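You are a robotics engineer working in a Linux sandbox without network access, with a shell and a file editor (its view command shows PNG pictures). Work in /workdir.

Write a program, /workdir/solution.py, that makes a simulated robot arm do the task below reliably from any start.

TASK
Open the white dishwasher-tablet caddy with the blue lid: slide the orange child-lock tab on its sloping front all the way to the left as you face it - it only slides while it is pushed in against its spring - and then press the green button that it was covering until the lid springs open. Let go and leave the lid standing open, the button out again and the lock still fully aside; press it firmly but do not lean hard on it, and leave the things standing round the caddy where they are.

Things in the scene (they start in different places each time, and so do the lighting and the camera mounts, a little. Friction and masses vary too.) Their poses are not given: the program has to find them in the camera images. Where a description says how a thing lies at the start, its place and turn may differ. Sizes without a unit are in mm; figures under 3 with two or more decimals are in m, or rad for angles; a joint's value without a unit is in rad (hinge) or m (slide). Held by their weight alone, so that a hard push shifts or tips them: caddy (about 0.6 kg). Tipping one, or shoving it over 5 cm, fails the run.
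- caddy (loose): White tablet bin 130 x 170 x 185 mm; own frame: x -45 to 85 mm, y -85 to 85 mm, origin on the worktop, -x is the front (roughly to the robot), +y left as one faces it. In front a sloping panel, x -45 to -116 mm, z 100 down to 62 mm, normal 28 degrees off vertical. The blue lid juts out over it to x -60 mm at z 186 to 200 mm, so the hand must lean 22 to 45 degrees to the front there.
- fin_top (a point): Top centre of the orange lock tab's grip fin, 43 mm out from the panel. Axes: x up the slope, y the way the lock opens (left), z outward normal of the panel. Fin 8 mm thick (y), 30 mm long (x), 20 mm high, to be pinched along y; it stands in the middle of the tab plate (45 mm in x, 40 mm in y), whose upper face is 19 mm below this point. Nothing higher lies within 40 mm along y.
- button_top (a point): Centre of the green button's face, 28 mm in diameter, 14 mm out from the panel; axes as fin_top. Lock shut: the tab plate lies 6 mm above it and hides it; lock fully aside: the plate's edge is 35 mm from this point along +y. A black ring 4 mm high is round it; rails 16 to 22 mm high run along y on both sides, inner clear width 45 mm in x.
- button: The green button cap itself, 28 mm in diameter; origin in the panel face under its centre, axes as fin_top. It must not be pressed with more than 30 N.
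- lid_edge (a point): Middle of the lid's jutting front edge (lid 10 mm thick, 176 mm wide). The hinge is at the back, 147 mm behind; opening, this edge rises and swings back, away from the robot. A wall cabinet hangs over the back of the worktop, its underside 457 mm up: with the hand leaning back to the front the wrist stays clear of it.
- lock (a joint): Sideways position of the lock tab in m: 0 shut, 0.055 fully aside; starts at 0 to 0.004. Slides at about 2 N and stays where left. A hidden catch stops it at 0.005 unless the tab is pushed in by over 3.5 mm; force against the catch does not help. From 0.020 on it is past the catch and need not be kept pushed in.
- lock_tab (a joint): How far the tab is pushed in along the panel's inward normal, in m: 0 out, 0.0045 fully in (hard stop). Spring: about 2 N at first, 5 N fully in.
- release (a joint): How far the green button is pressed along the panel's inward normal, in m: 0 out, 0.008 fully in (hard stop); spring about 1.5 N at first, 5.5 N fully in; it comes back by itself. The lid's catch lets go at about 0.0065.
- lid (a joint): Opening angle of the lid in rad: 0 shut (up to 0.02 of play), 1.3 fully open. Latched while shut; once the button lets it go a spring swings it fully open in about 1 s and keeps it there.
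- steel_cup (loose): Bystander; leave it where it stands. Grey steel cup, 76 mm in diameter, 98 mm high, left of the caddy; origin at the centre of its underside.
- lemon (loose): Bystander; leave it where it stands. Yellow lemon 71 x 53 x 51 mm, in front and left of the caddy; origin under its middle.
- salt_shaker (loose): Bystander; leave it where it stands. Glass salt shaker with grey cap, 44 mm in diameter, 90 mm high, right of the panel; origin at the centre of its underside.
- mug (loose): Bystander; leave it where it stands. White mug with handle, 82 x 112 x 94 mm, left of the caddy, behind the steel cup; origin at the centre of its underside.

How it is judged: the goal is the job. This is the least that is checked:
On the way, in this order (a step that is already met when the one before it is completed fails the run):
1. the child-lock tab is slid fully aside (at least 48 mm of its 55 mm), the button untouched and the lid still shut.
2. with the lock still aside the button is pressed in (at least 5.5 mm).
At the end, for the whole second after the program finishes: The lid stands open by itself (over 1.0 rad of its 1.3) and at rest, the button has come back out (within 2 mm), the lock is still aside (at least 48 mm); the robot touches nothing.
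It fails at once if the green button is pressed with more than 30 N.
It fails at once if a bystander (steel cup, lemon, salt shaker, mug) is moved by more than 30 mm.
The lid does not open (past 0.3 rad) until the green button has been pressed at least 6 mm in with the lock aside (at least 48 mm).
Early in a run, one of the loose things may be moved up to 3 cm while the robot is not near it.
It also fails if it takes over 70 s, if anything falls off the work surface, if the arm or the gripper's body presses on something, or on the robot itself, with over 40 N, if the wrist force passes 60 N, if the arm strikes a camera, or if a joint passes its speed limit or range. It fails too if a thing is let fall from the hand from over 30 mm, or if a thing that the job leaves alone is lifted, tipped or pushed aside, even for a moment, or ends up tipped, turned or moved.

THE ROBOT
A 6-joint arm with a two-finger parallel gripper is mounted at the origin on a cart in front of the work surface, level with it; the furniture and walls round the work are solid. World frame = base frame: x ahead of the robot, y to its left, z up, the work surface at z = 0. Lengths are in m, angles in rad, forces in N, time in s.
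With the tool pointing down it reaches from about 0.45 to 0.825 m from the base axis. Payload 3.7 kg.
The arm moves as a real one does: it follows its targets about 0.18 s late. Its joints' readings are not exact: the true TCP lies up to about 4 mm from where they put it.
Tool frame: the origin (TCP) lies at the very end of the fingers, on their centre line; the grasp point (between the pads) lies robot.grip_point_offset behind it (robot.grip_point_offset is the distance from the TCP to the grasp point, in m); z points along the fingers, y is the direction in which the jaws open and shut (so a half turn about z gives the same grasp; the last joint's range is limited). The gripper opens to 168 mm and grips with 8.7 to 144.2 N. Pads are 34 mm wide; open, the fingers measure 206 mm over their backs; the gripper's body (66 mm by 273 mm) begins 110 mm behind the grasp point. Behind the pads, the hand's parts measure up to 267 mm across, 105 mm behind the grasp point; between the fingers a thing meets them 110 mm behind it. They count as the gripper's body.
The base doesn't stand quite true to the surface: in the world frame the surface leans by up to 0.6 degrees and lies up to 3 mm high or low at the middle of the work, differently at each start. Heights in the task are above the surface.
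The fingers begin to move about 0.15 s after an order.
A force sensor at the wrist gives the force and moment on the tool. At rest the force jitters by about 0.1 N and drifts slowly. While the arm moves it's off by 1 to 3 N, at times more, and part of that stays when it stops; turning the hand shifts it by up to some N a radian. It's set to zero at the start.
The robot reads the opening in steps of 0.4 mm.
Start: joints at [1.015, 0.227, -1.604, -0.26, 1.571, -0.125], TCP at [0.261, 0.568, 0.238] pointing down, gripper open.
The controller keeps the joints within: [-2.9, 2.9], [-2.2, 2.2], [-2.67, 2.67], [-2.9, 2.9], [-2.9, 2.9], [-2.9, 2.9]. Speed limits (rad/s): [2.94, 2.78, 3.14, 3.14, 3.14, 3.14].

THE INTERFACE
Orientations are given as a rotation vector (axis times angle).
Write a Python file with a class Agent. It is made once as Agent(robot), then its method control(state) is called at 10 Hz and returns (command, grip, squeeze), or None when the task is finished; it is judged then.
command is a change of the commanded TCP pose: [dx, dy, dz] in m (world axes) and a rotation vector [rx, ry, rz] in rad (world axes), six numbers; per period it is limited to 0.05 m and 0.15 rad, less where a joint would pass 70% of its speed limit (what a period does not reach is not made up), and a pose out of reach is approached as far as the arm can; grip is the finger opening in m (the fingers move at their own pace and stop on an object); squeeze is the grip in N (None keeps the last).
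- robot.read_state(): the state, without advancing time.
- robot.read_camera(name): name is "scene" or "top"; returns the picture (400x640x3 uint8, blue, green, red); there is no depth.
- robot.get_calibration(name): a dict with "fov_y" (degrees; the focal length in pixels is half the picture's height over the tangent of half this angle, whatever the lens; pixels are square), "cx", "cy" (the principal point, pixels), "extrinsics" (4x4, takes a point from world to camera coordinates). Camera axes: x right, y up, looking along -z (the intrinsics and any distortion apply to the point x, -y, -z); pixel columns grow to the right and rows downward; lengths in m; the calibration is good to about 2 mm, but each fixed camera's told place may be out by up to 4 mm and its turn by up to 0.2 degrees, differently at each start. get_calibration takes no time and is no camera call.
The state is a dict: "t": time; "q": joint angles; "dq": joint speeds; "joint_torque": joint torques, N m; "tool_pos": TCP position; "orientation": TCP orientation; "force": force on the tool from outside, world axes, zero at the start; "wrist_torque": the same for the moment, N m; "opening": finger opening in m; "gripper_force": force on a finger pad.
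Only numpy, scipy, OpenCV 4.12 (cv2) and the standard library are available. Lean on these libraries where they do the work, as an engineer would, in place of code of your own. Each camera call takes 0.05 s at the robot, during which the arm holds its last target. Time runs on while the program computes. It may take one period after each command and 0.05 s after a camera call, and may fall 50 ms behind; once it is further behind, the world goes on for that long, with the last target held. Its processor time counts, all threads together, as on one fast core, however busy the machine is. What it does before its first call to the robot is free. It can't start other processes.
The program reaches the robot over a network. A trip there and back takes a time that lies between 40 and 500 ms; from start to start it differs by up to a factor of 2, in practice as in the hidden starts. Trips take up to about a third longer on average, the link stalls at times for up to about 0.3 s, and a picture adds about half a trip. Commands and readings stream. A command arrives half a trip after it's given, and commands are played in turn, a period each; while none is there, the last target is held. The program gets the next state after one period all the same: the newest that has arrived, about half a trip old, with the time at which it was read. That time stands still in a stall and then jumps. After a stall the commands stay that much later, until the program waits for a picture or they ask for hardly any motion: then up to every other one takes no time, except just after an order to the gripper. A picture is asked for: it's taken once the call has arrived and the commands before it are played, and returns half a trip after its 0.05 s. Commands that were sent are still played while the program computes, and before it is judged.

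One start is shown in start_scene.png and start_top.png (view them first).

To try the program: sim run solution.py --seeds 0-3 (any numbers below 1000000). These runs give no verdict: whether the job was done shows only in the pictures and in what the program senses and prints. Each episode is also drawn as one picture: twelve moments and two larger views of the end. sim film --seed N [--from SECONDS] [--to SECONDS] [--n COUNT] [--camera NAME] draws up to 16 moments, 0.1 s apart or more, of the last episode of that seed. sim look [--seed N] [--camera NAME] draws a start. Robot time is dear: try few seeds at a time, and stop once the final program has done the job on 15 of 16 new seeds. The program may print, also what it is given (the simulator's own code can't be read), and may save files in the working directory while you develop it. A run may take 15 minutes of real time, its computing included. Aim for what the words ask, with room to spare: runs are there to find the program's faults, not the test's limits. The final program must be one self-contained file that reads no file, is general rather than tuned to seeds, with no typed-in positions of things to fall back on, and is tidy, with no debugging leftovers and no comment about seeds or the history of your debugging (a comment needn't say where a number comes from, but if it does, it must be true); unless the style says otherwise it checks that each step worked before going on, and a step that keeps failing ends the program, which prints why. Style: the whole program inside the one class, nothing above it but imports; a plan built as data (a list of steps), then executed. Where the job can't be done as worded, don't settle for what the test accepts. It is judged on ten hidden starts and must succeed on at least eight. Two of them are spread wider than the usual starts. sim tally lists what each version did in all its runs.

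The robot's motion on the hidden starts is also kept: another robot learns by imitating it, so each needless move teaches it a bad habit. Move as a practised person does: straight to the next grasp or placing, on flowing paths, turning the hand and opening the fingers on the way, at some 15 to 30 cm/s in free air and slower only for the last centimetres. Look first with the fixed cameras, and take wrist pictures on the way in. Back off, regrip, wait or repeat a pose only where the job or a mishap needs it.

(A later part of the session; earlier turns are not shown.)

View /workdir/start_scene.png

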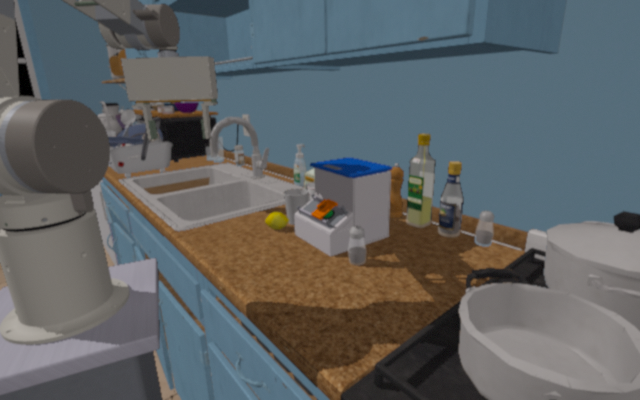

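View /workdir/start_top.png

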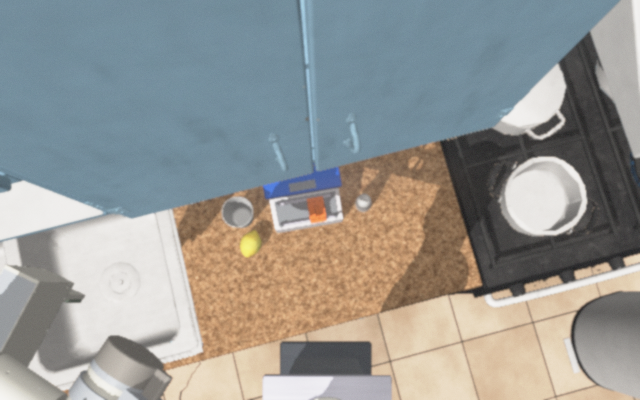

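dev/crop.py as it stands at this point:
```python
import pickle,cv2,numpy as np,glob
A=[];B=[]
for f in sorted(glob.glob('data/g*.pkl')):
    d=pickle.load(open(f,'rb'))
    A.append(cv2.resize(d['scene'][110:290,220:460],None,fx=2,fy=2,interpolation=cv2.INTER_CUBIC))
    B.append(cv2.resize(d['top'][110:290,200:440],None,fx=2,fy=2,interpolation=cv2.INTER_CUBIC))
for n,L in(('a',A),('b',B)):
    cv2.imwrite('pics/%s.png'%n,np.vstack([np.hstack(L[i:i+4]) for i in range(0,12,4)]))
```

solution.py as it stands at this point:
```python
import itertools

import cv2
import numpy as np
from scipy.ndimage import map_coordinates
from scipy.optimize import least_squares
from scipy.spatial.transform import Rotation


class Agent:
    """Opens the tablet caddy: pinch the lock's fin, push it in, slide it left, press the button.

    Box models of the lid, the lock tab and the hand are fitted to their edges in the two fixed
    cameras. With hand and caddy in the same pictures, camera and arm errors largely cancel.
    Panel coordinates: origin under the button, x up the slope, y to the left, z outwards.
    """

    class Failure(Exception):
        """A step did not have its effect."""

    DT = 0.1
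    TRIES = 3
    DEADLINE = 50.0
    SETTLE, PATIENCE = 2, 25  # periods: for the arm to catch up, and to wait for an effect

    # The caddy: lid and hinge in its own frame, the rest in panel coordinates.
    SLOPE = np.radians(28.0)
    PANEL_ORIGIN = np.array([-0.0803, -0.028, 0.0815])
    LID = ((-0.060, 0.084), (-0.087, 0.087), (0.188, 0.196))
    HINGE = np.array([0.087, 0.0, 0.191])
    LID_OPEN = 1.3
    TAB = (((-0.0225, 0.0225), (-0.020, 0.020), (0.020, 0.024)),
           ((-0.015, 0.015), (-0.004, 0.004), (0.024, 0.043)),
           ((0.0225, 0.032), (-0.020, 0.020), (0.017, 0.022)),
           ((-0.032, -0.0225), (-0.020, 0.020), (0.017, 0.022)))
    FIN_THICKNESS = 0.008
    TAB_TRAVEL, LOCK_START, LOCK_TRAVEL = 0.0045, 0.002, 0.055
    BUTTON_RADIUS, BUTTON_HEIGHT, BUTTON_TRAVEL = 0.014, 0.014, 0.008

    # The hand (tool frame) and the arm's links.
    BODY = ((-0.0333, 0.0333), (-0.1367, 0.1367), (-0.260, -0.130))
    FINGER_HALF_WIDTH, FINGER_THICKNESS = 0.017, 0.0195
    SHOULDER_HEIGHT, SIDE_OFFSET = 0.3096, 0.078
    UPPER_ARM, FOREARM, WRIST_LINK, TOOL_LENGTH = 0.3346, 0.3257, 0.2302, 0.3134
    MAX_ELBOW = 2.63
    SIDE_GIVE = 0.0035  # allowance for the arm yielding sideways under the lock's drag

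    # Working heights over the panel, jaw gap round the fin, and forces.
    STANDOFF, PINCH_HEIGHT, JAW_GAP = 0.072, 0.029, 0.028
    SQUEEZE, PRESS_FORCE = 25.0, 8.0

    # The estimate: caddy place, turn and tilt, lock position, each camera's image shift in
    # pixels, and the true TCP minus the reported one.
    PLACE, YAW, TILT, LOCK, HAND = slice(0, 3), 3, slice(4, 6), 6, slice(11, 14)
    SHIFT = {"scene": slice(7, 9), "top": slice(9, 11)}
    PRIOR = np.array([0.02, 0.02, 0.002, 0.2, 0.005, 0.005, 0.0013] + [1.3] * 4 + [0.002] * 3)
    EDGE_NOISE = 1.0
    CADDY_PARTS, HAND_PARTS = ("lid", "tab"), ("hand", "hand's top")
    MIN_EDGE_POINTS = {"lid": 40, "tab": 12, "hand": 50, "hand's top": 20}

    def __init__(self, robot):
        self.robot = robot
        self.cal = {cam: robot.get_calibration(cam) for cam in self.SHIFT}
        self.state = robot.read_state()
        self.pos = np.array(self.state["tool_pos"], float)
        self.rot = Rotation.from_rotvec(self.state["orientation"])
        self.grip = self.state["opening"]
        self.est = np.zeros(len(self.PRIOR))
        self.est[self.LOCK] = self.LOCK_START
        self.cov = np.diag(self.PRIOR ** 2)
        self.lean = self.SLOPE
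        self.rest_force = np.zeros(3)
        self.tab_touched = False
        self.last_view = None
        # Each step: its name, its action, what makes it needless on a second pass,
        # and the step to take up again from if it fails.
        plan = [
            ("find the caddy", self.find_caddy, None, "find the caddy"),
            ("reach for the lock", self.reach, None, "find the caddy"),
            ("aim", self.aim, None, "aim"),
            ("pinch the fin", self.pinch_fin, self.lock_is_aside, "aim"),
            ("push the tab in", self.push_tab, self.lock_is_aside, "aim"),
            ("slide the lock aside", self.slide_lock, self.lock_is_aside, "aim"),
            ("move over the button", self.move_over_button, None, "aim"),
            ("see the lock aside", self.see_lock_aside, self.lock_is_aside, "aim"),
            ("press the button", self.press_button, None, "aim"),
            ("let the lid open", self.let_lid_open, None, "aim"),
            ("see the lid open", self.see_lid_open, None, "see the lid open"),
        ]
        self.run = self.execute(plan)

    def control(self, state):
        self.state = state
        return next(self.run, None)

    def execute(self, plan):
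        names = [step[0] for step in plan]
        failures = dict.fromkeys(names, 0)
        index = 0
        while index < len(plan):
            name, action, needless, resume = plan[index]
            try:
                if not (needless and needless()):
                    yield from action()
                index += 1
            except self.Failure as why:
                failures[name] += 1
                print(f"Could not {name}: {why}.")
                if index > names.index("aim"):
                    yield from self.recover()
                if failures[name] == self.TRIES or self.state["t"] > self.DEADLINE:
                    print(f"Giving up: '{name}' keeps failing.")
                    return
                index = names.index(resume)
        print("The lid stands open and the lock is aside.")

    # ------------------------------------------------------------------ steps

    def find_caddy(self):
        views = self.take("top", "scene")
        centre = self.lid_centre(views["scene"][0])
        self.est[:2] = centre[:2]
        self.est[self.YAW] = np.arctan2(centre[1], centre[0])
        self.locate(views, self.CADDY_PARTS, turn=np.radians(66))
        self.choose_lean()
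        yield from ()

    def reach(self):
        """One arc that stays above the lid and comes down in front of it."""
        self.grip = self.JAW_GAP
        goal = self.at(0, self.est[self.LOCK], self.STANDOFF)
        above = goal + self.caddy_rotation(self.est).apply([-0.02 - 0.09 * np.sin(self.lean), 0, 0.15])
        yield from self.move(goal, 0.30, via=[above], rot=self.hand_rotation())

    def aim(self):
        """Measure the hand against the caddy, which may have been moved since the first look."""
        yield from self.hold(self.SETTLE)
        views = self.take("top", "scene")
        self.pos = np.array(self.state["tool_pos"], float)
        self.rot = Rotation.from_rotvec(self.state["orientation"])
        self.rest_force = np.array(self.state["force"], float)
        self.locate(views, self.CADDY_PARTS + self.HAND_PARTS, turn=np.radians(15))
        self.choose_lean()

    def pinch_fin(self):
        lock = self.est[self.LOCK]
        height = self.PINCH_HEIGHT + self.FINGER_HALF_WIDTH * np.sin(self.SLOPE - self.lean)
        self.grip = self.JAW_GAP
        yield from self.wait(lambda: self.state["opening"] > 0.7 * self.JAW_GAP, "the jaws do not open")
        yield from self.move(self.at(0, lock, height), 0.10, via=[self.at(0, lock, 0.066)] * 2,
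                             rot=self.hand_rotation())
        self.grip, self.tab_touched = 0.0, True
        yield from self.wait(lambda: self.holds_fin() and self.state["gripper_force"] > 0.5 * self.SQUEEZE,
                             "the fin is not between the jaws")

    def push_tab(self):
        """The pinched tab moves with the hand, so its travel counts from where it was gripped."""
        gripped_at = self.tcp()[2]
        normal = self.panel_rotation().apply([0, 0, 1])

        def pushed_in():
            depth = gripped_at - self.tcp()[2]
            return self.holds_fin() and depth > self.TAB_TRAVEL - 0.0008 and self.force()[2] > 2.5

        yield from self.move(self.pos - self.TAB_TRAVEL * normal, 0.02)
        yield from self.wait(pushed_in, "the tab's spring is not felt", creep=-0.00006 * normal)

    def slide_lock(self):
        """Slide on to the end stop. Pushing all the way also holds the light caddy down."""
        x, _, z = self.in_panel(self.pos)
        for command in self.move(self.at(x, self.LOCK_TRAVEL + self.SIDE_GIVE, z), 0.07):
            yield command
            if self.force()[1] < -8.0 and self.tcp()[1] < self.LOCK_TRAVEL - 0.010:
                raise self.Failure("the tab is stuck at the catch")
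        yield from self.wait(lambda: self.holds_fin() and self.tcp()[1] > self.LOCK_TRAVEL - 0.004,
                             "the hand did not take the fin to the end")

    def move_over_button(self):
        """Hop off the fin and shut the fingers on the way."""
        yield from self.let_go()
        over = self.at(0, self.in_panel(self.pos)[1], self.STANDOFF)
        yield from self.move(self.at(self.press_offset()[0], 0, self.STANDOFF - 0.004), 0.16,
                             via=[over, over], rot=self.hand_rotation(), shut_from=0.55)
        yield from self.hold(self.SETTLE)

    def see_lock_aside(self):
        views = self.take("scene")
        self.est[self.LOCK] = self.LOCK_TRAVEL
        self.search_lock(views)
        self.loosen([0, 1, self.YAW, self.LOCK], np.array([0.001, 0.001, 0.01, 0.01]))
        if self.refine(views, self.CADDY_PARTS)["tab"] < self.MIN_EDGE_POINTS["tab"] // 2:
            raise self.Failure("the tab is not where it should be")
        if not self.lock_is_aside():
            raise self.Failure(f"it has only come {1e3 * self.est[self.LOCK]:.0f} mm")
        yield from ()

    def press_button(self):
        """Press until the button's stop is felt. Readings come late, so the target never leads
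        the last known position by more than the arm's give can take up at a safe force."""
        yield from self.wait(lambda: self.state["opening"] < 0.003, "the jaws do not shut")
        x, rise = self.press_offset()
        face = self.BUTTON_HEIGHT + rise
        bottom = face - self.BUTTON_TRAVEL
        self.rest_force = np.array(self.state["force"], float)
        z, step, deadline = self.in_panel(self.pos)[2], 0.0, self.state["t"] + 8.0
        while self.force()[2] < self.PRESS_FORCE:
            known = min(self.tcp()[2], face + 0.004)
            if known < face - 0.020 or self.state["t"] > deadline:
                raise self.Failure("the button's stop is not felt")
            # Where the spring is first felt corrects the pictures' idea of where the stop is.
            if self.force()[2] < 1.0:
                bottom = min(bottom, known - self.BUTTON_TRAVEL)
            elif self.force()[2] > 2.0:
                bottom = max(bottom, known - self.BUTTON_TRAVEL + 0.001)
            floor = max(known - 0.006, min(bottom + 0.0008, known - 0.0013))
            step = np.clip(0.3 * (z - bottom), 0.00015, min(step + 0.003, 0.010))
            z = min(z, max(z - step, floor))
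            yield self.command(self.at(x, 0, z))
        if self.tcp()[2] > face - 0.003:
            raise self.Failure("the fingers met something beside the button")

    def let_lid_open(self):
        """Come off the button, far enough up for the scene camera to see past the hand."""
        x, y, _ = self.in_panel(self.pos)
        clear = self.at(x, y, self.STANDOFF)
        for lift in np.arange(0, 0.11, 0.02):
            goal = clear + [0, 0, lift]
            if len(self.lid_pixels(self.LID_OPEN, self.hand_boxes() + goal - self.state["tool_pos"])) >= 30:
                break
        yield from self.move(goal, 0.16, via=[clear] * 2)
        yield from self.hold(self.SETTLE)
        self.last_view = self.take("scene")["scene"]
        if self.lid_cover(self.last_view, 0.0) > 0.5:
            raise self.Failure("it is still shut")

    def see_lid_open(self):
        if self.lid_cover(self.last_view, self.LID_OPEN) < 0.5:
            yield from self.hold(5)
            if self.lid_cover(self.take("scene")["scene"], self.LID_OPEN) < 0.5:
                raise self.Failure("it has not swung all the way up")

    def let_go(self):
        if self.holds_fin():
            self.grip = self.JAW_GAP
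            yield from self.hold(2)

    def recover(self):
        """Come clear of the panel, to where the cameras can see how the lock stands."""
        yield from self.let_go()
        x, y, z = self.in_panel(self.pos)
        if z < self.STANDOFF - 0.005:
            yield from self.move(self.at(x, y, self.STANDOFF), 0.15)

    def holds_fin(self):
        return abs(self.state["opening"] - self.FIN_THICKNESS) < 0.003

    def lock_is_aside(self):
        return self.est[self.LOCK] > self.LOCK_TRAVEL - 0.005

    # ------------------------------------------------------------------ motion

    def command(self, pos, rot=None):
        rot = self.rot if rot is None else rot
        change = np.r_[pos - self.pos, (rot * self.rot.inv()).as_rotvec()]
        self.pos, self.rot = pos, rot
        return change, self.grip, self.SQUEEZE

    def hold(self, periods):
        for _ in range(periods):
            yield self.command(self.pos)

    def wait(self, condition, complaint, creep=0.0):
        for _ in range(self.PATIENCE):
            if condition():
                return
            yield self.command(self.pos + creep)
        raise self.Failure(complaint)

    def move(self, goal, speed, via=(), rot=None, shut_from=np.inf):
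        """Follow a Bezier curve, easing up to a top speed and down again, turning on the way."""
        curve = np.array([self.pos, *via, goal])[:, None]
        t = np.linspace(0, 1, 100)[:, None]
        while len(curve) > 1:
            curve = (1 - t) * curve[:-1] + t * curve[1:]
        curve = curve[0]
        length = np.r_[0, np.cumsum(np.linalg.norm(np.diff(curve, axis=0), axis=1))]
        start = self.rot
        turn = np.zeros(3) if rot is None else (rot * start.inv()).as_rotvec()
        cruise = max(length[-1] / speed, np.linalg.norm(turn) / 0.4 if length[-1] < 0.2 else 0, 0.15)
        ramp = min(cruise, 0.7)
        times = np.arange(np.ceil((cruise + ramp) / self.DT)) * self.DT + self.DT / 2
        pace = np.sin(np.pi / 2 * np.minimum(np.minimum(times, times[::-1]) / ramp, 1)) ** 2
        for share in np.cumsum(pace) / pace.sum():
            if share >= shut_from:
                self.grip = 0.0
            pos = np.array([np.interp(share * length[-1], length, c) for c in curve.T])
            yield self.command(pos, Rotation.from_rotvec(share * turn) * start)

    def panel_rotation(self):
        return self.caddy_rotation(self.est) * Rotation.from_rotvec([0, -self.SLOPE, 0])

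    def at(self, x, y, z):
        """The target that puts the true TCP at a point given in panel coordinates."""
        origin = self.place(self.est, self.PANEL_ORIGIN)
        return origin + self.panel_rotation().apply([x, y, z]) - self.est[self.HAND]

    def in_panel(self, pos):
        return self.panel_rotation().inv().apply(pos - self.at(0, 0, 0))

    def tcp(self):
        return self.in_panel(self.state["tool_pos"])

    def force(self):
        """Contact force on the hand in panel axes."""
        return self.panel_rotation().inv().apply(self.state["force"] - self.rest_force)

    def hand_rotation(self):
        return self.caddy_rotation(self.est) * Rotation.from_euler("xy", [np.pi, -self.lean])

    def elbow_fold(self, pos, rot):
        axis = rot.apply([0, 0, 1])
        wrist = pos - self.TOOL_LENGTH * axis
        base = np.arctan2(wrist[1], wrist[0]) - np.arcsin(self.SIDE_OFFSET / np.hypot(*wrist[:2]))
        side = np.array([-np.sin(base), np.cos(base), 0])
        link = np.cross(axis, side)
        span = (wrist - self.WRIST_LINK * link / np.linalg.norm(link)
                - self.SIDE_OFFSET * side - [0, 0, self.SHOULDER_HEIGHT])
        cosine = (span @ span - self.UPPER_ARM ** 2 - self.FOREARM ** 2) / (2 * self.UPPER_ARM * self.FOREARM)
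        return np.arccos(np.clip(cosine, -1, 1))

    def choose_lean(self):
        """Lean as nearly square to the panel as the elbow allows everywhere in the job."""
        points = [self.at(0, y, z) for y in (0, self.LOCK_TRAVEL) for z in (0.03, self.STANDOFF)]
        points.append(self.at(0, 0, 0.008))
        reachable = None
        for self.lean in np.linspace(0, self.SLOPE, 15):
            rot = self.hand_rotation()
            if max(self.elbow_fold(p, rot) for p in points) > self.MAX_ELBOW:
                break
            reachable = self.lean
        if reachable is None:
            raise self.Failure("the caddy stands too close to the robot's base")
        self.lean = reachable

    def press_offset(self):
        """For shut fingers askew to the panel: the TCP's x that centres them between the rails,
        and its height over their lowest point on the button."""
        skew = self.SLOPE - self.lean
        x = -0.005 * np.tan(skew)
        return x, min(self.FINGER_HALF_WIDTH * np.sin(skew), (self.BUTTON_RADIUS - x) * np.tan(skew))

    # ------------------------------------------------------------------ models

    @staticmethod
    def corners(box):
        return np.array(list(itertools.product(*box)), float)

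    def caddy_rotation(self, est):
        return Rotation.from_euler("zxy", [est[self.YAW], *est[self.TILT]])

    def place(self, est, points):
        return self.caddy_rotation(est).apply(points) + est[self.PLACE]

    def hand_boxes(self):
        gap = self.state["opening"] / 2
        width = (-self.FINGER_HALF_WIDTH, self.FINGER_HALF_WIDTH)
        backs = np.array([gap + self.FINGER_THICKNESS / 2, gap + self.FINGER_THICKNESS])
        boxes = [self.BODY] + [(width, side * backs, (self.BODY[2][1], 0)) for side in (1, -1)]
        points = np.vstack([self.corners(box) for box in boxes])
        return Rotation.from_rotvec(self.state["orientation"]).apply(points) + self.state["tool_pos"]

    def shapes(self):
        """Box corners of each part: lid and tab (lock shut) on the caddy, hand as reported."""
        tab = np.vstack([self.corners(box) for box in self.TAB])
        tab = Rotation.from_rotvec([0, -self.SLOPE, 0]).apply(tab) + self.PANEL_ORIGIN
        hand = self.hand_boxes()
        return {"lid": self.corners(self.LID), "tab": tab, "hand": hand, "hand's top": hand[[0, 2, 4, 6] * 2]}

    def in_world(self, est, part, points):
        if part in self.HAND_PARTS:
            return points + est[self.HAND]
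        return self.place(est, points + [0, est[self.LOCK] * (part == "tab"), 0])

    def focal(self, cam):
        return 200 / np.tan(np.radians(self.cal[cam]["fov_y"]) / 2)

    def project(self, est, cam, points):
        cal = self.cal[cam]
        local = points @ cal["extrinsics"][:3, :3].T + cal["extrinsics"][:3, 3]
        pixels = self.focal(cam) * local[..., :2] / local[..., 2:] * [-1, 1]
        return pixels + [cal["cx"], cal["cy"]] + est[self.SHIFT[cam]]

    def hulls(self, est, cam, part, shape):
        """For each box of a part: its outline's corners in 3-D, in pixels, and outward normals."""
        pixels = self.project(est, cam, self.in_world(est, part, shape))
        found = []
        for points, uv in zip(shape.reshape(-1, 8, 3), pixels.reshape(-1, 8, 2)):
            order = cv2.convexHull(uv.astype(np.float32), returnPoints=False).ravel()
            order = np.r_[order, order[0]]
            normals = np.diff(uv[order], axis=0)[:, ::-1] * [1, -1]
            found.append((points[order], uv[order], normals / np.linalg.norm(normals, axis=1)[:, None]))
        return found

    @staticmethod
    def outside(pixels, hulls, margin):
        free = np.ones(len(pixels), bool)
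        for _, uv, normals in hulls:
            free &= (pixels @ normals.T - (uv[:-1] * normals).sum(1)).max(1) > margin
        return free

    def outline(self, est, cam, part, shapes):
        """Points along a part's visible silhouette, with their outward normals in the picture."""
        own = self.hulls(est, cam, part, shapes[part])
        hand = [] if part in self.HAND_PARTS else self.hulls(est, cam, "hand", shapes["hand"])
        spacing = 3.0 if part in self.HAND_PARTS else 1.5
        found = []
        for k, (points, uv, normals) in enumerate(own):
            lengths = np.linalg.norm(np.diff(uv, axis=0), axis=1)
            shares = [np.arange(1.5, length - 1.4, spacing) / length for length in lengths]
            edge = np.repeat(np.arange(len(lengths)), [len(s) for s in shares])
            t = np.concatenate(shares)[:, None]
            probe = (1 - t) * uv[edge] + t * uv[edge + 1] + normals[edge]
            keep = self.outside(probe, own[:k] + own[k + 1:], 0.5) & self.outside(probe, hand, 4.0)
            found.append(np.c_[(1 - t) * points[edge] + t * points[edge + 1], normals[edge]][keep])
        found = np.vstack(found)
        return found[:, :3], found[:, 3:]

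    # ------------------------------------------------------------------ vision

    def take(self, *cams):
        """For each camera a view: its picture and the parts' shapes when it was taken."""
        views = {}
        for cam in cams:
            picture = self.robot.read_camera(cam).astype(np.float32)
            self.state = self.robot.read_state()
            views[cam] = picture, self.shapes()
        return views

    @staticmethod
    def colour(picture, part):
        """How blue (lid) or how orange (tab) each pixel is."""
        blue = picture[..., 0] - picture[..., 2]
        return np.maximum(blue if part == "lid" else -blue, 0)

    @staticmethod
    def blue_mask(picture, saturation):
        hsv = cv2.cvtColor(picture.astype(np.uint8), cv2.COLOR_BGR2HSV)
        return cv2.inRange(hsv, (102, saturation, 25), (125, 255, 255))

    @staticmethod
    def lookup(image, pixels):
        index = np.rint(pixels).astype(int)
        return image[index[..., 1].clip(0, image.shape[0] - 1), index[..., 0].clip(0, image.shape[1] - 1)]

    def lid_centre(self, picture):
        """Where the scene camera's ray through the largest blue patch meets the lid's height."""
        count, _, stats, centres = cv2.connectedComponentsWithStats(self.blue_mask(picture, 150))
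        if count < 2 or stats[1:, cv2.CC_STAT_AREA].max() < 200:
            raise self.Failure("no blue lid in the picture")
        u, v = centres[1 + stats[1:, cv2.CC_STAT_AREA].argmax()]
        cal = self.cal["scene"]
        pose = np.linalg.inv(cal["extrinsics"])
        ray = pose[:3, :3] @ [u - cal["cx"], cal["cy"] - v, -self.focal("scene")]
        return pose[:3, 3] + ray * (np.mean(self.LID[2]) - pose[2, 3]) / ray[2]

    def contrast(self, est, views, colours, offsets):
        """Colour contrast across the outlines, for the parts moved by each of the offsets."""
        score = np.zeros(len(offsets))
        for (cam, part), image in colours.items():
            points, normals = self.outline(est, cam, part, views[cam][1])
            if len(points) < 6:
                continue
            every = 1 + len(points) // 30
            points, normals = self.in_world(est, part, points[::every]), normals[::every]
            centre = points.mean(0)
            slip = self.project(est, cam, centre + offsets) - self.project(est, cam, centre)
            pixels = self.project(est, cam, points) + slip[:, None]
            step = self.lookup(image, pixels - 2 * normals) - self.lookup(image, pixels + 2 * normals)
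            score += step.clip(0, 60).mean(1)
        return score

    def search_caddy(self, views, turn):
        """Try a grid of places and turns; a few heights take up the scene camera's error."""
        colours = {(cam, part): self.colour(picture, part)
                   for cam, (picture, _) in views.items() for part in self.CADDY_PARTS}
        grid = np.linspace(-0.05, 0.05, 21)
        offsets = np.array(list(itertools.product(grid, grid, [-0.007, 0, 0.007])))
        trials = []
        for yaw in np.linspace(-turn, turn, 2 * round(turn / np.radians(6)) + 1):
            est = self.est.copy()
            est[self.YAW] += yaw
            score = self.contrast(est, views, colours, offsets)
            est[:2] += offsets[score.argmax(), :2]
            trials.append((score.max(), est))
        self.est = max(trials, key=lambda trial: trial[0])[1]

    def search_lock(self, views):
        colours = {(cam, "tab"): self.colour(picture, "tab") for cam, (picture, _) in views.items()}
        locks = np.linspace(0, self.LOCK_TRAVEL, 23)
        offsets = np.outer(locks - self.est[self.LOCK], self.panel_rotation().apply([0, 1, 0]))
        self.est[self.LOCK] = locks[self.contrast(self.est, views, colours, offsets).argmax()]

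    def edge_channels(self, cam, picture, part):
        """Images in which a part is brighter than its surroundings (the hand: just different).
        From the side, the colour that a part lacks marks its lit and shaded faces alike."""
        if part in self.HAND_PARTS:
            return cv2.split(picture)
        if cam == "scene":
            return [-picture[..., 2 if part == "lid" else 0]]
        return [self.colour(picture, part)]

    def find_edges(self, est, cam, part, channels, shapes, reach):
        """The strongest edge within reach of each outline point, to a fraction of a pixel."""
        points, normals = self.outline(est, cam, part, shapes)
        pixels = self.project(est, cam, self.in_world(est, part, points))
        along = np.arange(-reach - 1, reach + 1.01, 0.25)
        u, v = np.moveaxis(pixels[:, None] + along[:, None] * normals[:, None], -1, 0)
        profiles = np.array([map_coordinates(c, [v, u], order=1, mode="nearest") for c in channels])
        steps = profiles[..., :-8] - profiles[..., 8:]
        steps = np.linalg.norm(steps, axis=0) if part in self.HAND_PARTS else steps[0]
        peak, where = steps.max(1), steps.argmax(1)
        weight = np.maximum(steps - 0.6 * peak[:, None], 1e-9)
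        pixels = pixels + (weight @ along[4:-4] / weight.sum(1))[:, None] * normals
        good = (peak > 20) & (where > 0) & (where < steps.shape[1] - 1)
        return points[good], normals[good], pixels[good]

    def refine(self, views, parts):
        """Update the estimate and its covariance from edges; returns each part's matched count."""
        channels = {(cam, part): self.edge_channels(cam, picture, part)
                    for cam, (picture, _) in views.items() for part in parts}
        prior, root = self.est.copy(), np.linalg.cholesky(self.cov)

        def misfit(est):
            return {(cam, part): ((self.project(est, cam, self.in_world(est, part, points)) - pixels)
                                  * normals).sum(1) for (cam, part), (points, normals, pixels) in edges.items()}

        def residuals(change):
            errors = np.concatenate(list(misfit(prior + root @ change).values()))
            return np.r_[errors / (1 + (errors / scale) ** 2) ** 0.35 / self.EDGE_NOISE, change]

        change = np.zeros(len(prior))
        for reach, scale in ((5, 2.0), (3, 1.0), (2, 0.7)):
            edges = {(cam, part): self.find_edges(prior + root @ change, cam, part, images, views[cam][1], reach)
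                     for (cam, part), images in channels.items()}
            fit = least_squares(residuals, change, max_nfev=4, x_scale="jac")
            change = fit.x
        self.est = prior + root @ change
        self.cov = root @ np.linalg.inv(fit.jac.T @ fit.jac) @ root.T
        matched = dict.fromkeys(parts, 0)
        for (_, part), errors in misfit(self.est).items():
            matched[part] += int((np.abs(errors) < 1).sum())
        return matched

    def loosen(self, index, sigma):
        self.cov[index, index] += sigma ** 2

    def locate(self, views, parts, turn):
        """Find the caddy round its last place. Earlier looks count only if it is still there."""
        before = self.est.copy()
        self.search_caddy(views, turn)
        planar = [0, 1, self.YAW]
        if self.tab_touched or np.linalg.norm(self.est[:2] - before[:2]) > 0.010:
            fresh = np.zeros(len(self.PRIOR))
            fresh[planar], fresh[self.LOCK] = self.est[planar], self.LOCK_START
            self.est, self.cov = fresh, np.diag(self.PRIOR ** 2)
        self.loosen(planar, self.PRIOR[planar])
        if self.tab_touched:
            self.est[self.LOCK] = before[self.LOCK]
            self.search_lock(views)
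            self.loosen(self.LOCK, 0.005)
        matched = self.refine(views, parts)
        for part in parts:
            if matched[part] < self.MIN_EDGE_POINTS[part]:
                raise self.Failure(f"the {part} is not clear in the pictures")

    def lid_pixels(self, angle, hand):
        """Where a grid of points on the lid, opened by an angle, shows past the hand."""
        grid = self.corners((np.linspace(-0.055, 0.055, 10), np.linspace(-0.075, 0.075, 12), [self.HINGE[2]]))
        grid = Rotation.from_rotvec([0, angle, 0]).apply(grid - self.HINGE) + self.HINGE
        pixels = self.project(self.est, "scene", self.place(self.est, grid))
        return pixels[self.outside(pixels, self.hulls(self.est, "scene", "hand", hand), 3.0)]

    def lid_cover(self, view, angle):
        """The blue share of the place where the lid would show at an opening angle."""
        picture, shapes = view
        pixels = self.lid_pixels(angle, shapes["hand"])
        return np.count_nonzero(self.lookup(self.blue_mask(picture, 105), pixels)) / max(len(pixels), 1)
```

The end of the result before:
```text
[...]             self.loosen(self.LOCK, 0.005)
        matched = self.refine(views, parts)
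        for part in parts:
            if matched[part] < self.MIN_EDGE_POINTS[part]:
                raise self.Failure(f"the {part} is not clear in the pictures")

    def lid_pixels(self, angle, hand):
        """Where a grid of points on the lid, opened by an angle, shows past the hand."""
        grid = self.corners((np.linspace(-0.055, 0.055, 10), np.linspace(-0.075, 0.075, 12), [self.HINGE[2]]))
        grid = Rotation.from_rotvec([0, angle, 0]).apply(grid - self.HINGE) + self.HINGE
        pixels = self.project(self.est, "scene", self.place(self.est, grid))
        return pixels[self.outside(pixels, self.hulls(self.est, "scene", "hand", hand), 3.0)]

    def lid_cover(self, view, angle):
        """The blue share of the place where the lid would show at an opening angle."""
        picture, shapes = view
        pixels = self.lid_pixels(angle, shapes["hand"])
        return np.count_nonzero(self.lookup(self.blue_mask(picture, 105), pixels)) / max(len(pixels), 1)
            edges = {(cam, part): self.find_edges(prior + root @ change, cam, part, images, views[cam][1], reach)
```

```bash
cd /workdir; python3 - <<'E'
s=open('solution.py').read()
s=s.replace("np.linalg.norm(turn) / 0.4 if length[-1] < 0.2 else 0, 0.15","np.linalg.norm(turn) / 0.8, 0.15")
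s=s.replace('''        if self.holds_fin():
            self.grip = self.JAW_GAP''','''        if self.grip == 0.0 and self.state["opening"] > 0.003:
            self.grip = self.JAW_GAP''')
s=s.replace('''    def hand_rotation(self):
        return self.caddy_rotation(self.est) * Rotation.from_euler("xy", [np.pi, -self.lean])''','''    def hand_rotation(self, lean):
        return self.caddy_rotation(self.est) * Rotation.from_euler("xy", [np.pi, -lean])''')
a=s.index('        """Lean as nearly');b=s.index("    def press_offset")
s=s[:a]+'''        """Lean as nearly square to the panel as the elbow allows everywhere in the job.
        The nearer the caddy stands, the more upright the hand has to be."""
        points = [self.at(0, y, z) for y in (0, self.LOCK_TRAVEL) for z in (0.03, self.STANDOFF)]
        points.append(self.at(0, 0, 0.008))

        def reachable(lean):
            return all(self.elbow_fold(p, self.hand_rotation(lean)) <= self.MAX_ELBOW for p in points)

        leans = list(itertools.takewhile(reachable, np.linspace(0, self.SLOPE, 15)))
        if not leans:
            raise self.Failure("the caddy stands too close to the robot's base")
        self.lean = leans[-1]

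'''+s[b:]
s=s.replace("self.hand_rotation()","self.hand_rotation(self.lean)")
s=s.replace('''            edges = {(cam, part): self.find_edges(prior + root @ change, cam, part, images, views[cam][1], reach)
''','''            est = prior + root @ change
            edges = {(cam, part): self.find_edges(est, cam, part, images, views[cam][1], reach)
''')
s=s.replace("    # pixels, and the true TCP minus the reported one.","    # pixels, and the true TCP minus the reported one. PRIOR is the spread of each before a look.")
open('solution.py','w').write(s)
E
sim run solution.py --seeds 100-107 | grep -v "drawn\|printed"
```

```text
seed 100: ran (15.99 s, 0.31 s of it while the program computed)
  peaks (forces smoothed over 0.04 s; joint_speed as a share of its limit): {'wrist_N': 18.07, 'joint_speed': 0.31}
    The lid stands open and the lock is aside.
seed 101: ran (20.24 s, 0.33 s of it while the program computed)
  peaks (forces smoothed over 0.04 s; joint_speed as a share of its limit): {'wrist_N': 15.98, 'joint_speed': 0.36}
    The lid stands open and the lock is aside.
seed 102: ran (16.7 s, 0.33 s of it while the program computed)
  peaks (forces smoothed over 0.04 s; joint_speed as a share of its limit): {'wrist_N': 12.47, 'joint_speed': 0.31}
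    The lid stands open and the lock is aside.
seed 103: ran (18.02 s, 0.31 s of it while the program computed)
  peaks (forces smoothed over 0.04 s; joint_speed as a share of its limit): {'wrist_N': 18.14, 'joint_speed': 0.39}
    The lid stands open and the lock is aside.
seed 104: ran (17.85 s, 0.34 s of it while the program computed)
  peaks (forces smoothed over 0.04 s; joint_speed as a share of its limit): {'wrist_N': 16.6, 'joint_speed': 0.4}
    The lid stands open and the lock is aside.
seed 105: ran (14.47 s, 0.3 s of it while the program computed)
  peaks (forces smoothed over 0.04 s; joint_speed as a share of its limit): {'wrist_N': 14.96, 'joint_speed': 0.39}
    The lid stands open and the lock is aside.
seed 106: ran (16.42 s, 0.32 s of it while the program computed)
  peaks (forces smoothed over 0.04 s; joint_speed as a share of its limit): {'wrist_N': 16.5, 'joint_speed': 0.33}
    The lid stands open and the lock is aside.
seed 107: ran (16.2 s, 0.28 s of it while the program computed)
  peaks (forces smoothed over 0.04 s; joint_speed as a share of its limit): {'wrist_N': 18.3, 'joint_speed': 0.37}
    The lid stands open and the lock is aside.
8 run
```

```bash
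cd /workdir; sim run solution.py --seeds 108-115 | grep -v "drawn\|printed"; python3 - <<'E'
import cv2,glob,numpy as np
for n,R in(('a',range(100,108)),('b',range(108,116))):
    T=[]
    for s in R:
        im=cv2.imread(sorted(glob.glob('pics/film_*_%d.png'%s))[-1])
        z=lambda x:cv2.resize(x,(320,300),interpolation=cv2.INTER_CUBIC)
        t=np.hstack([z(im[70:180,80:210]),z(im[450+70:450+180,900+80:900+210]),z(im[675+150:675+340,170:410])]);cv2.putText(t,str(s),(5,25),0,.8,(255,255,255),2);T.append(t)
    cv2.imwrite('pics/%s.png'%n,np.vstack([np.hstack(T[i:i+2]) for i in range(0,8,2)]))
E
```

View /workdir/pics/a.png

View /workdir/pics/b.png

```text
seed 108: ran (16.73 s, 0.33 s of it while the program computed)
  peaks (forces smoothed over 0.04 s; joint_speed as a share of its limit): {'wrist_N': 16.07, 'joint_speed': 0.38}
    The lid stands open and the lock is aside.
seed 109: ran (17.07 s, 0.33 s of it while the program computed)
  peaks (forces smoothed over 0.04 s; joint_speed as a share of its limit): {'wrist_N': 14.53, 'joint_speed': 0.31}
    The lid stands open and the lock is aside.
seed 110: ran (17.56 s, 0.3 s of it while the program computed)
  peaks (forces smoothed over 0.04 s; joint_speed as a share of its limit): {'wrist_N': 17.93, 'joint_speed': 0.42}
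    The lid stands open and the lock is aside.
seed 111: ran (18.12 s, 0.34 s of it while the program computed)
  peaks (forces smoothed over 0.04 s; joint_speed as a share of its limit): {'wrist_N': 14.91, 'joint_speed': 0.36}
    The lid stands open and the lock is aside.
seed 112: ran (16.25 s, 0.27 s of it while the program computed)
  peaks (forces smoothed over 0.04 s; joint_speed as a share of its limit): {'wrist_N': 15.29, 'joint_speed': 0.38}
    The lid stands open and the lock is aside.
seed 113: ran (16.07 s, 0.3 s of it while the program computed)
  peaks (forces smoothed over 0.04 s; joint_speed as a share of its limit): {'wrist_N': 14.07, 'joint_speed': 0.34}
    The lid stands open and the lock is aside.
seed 114: ran (16.1 s, 0.3 s of it while the program computed)
  peaks (forces smoothed over 0.04 s; joint_speed as a share of its limit): {'wrist_N': 18.44, 'joint_speed': 0.4}
    The lid stands open and the lock is aside.
seed 115: ran (16.06 s, 0.29 s of it while the program computed)
  peaks (forces smoothed over 0.04 s; joint_speed as a share of its limit): {'wrist_N': 16.48, 'joint_speed': 0.33}
    The lid stands open and the lock is aside.
8 run
```

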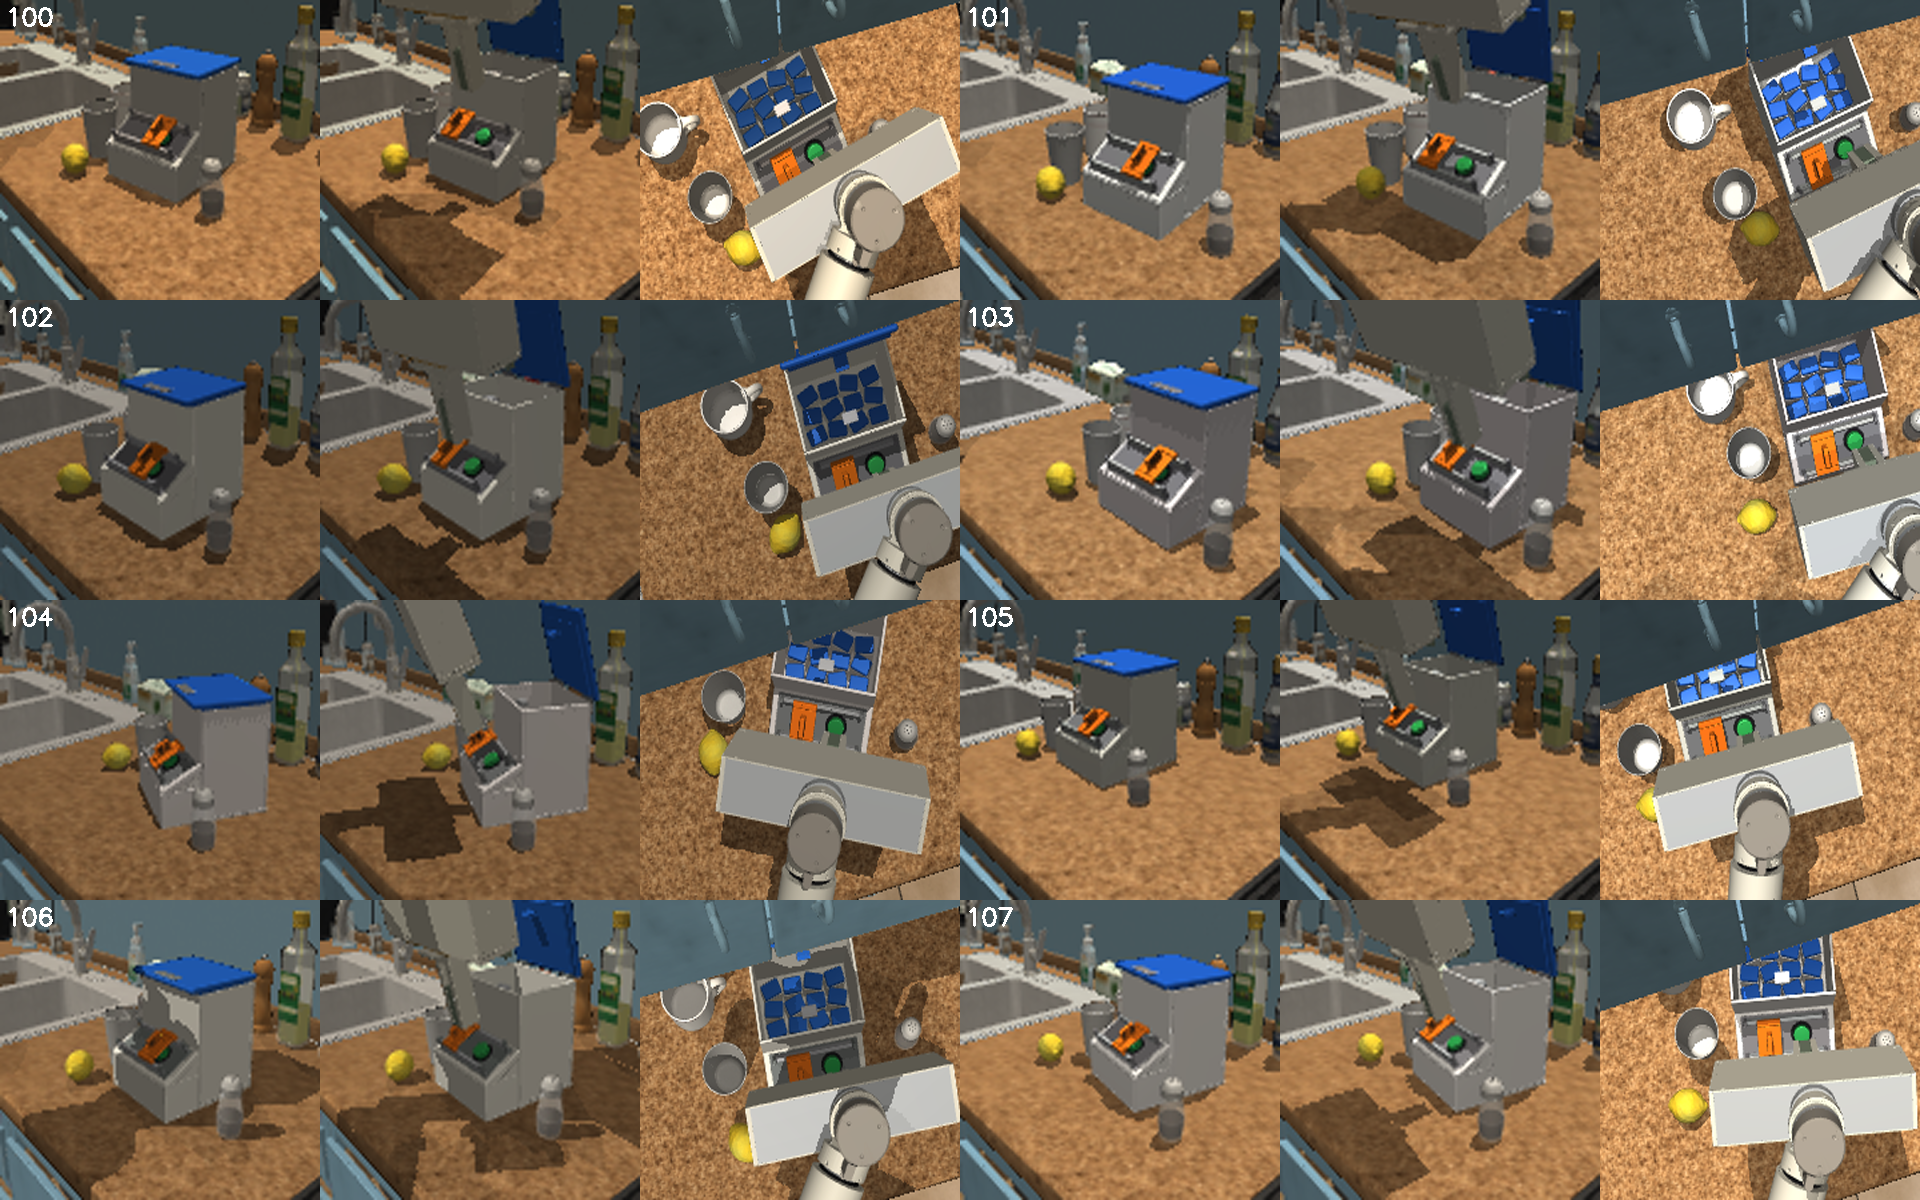

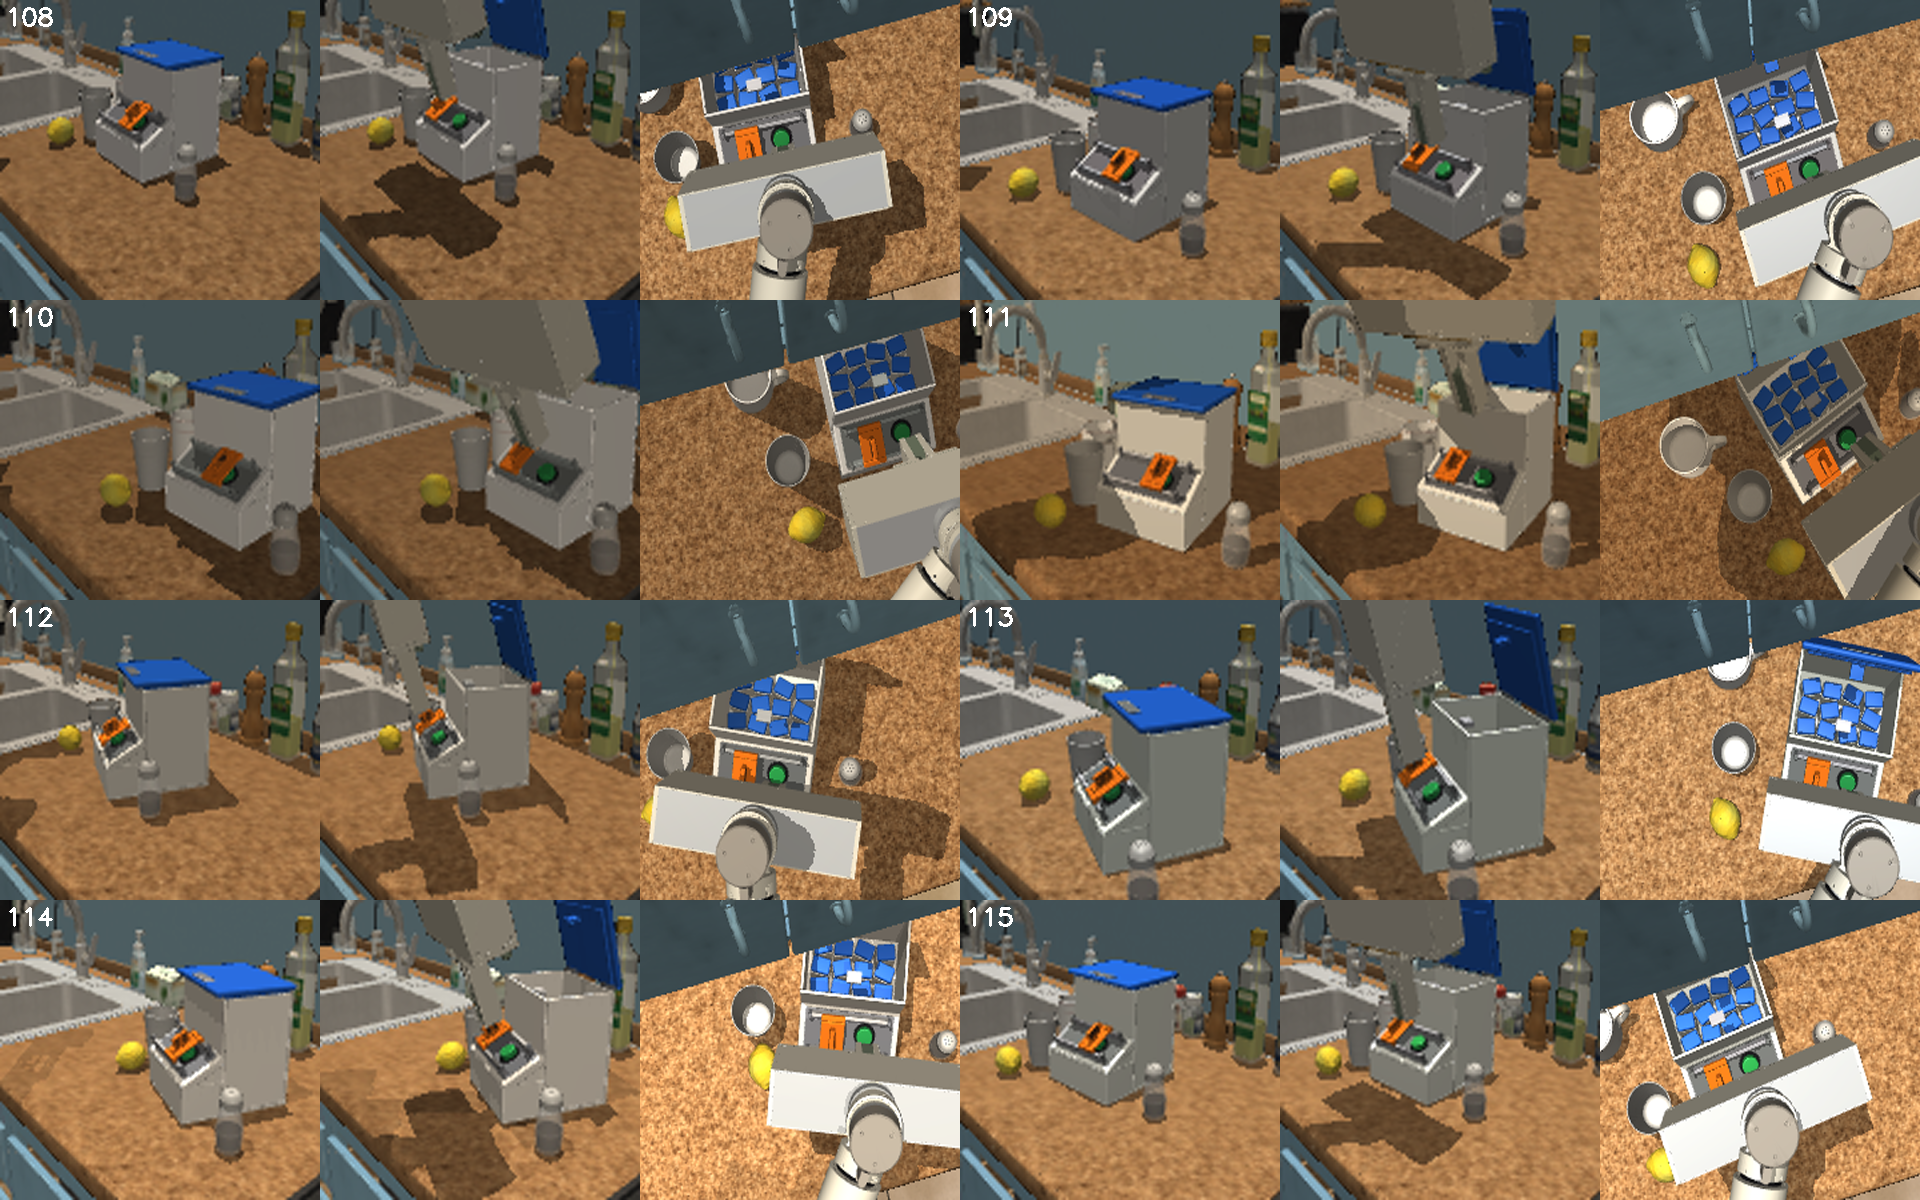

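```bash
cd /workdir; sim film --seed 105 --from 11.4 --to 14.4 --n 16 --camera scene; cp $(ls -t pics/*.png | head -1) pics/a.png; sim film --seed 101 --from 9 --to 20 --n 16 --camera scene; cp $(ls -t pics/*.png | head -1) pics/b.png; sim tally | tail -30; grep -n -i "seed\|debug\|open(" solution.py
```

View /workdir/pics/a.png

View /workdir/pics/b.png

```text
picture: /workdir/pics/part_0_105.png
picture: /workdir/pics/part_1_101.png
version 1, dev/grab.py: 1 runs, on seeds 0; peak wrist force 0 N, highest fall 0 mm, largest shift of a thing to be left alone 0 mm
version 2, dev/grab.py: 11 runs, on seeds 1-11; peak wrist force 0 N, highest fall 0 mm, largest shift of a thing to be left alone 0 mm
version 3, dev/probe.py: 1 runs, on seeds 5; peak wrist force 3 N, highest fall 0 mm, largest shift of a thing to be left alone 0 mm
version 4, dev/fing.py: 1 runs, on seeds 10; peak wrist force 3 N, highest fall 0 mm, largest shift of a thing to be left alone 0 mm
version 5, dev/dbg.py: 1 runs, on seeds 5; peak wrist force 17 N, highest fall 0 mm, largest shift of a thing to be left alone 0 mm
version 6, dev/dbg.py: 3 runs, on seeds 0-2; peak wrist force 20 N, highest fall 0 mm, largest shift of a thing to be left alone 0 mm
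version 7, dev/dbg.py: 3 runs, on seeds 0-2; peak wrist force 18 N, highest fall 0 mm, largest shift of a thing to be left alone 0 mm
version 8, dev/dbg.py: 6 runs, on seeds 20-25; peak wrist force 18 N, highest fall 0 mm, largest shift of a thing to be left alone 0 mm
version 9, dev/dbg.py: 2 runs, on seeds 30-31; peak wrist force 18 N, highest fall 0 mm, largest shift of a thing to be left alone 0 mm
version 10, dev/dbg.py: 4 runs, on seeds 30-33; peak wrist force 24 N, highest fall 0 mm, largest shift of a thing to be left alone 0 mm
version 11, dev/dbg.py: 6 runs, on seeds 32-37; peak wrist force 20 N, highest fall 0 mm, largest shift of a thing to be left alone 0 mm
version 12, solution.py as it stands: 16 runs, on seeds 100-115; peak wrist force 18 N, highest fall 0 mm, largest shift of a thing to be left alone 0 mm
222:    def let_lid_open(self):
236:    def see_lid_open(self):
```

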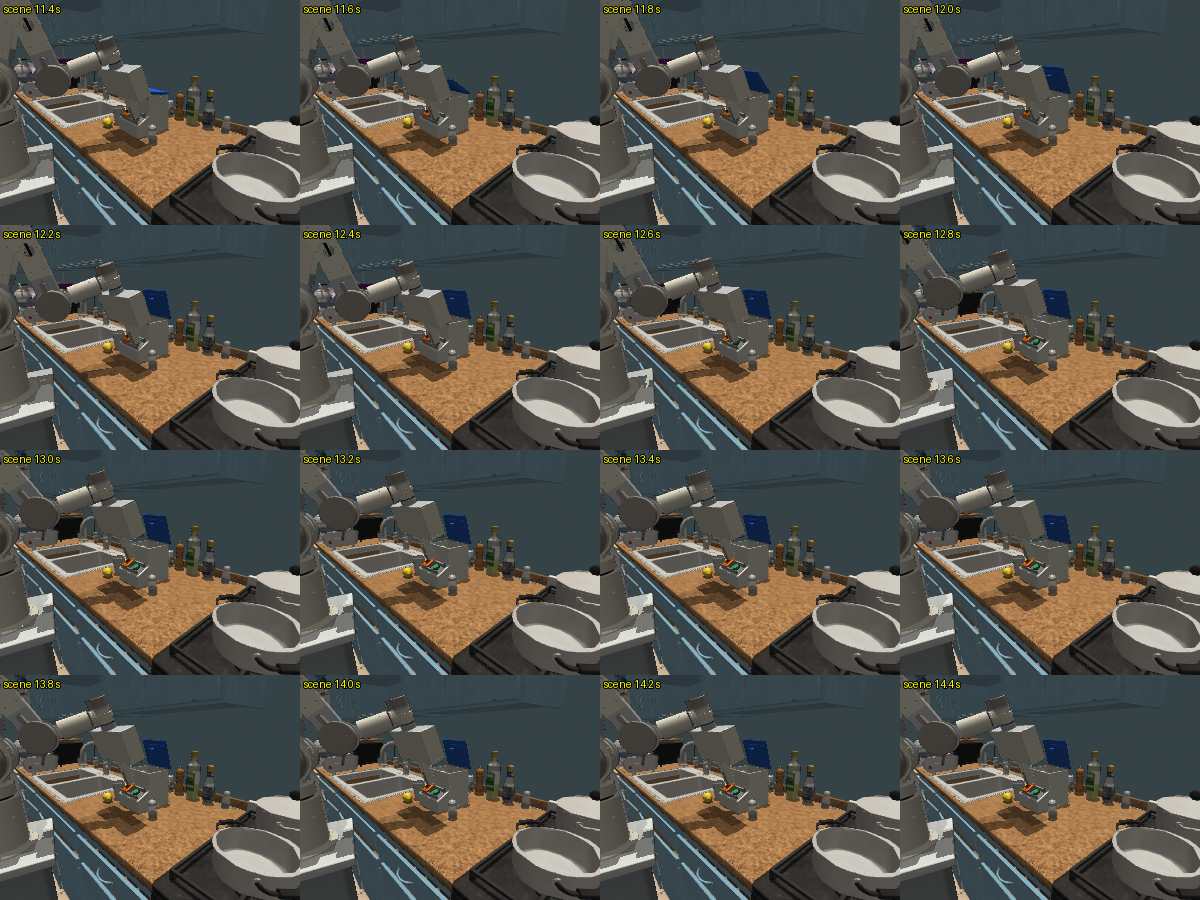

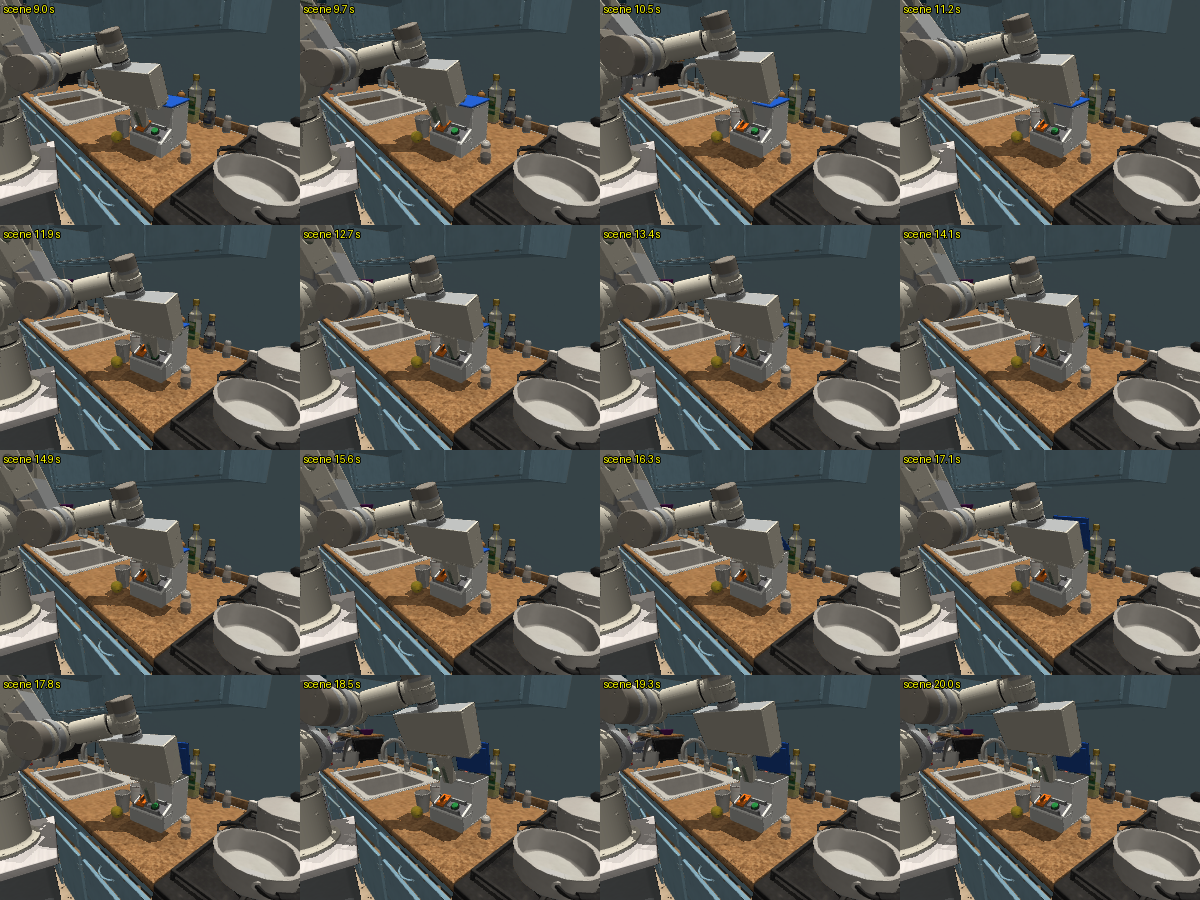

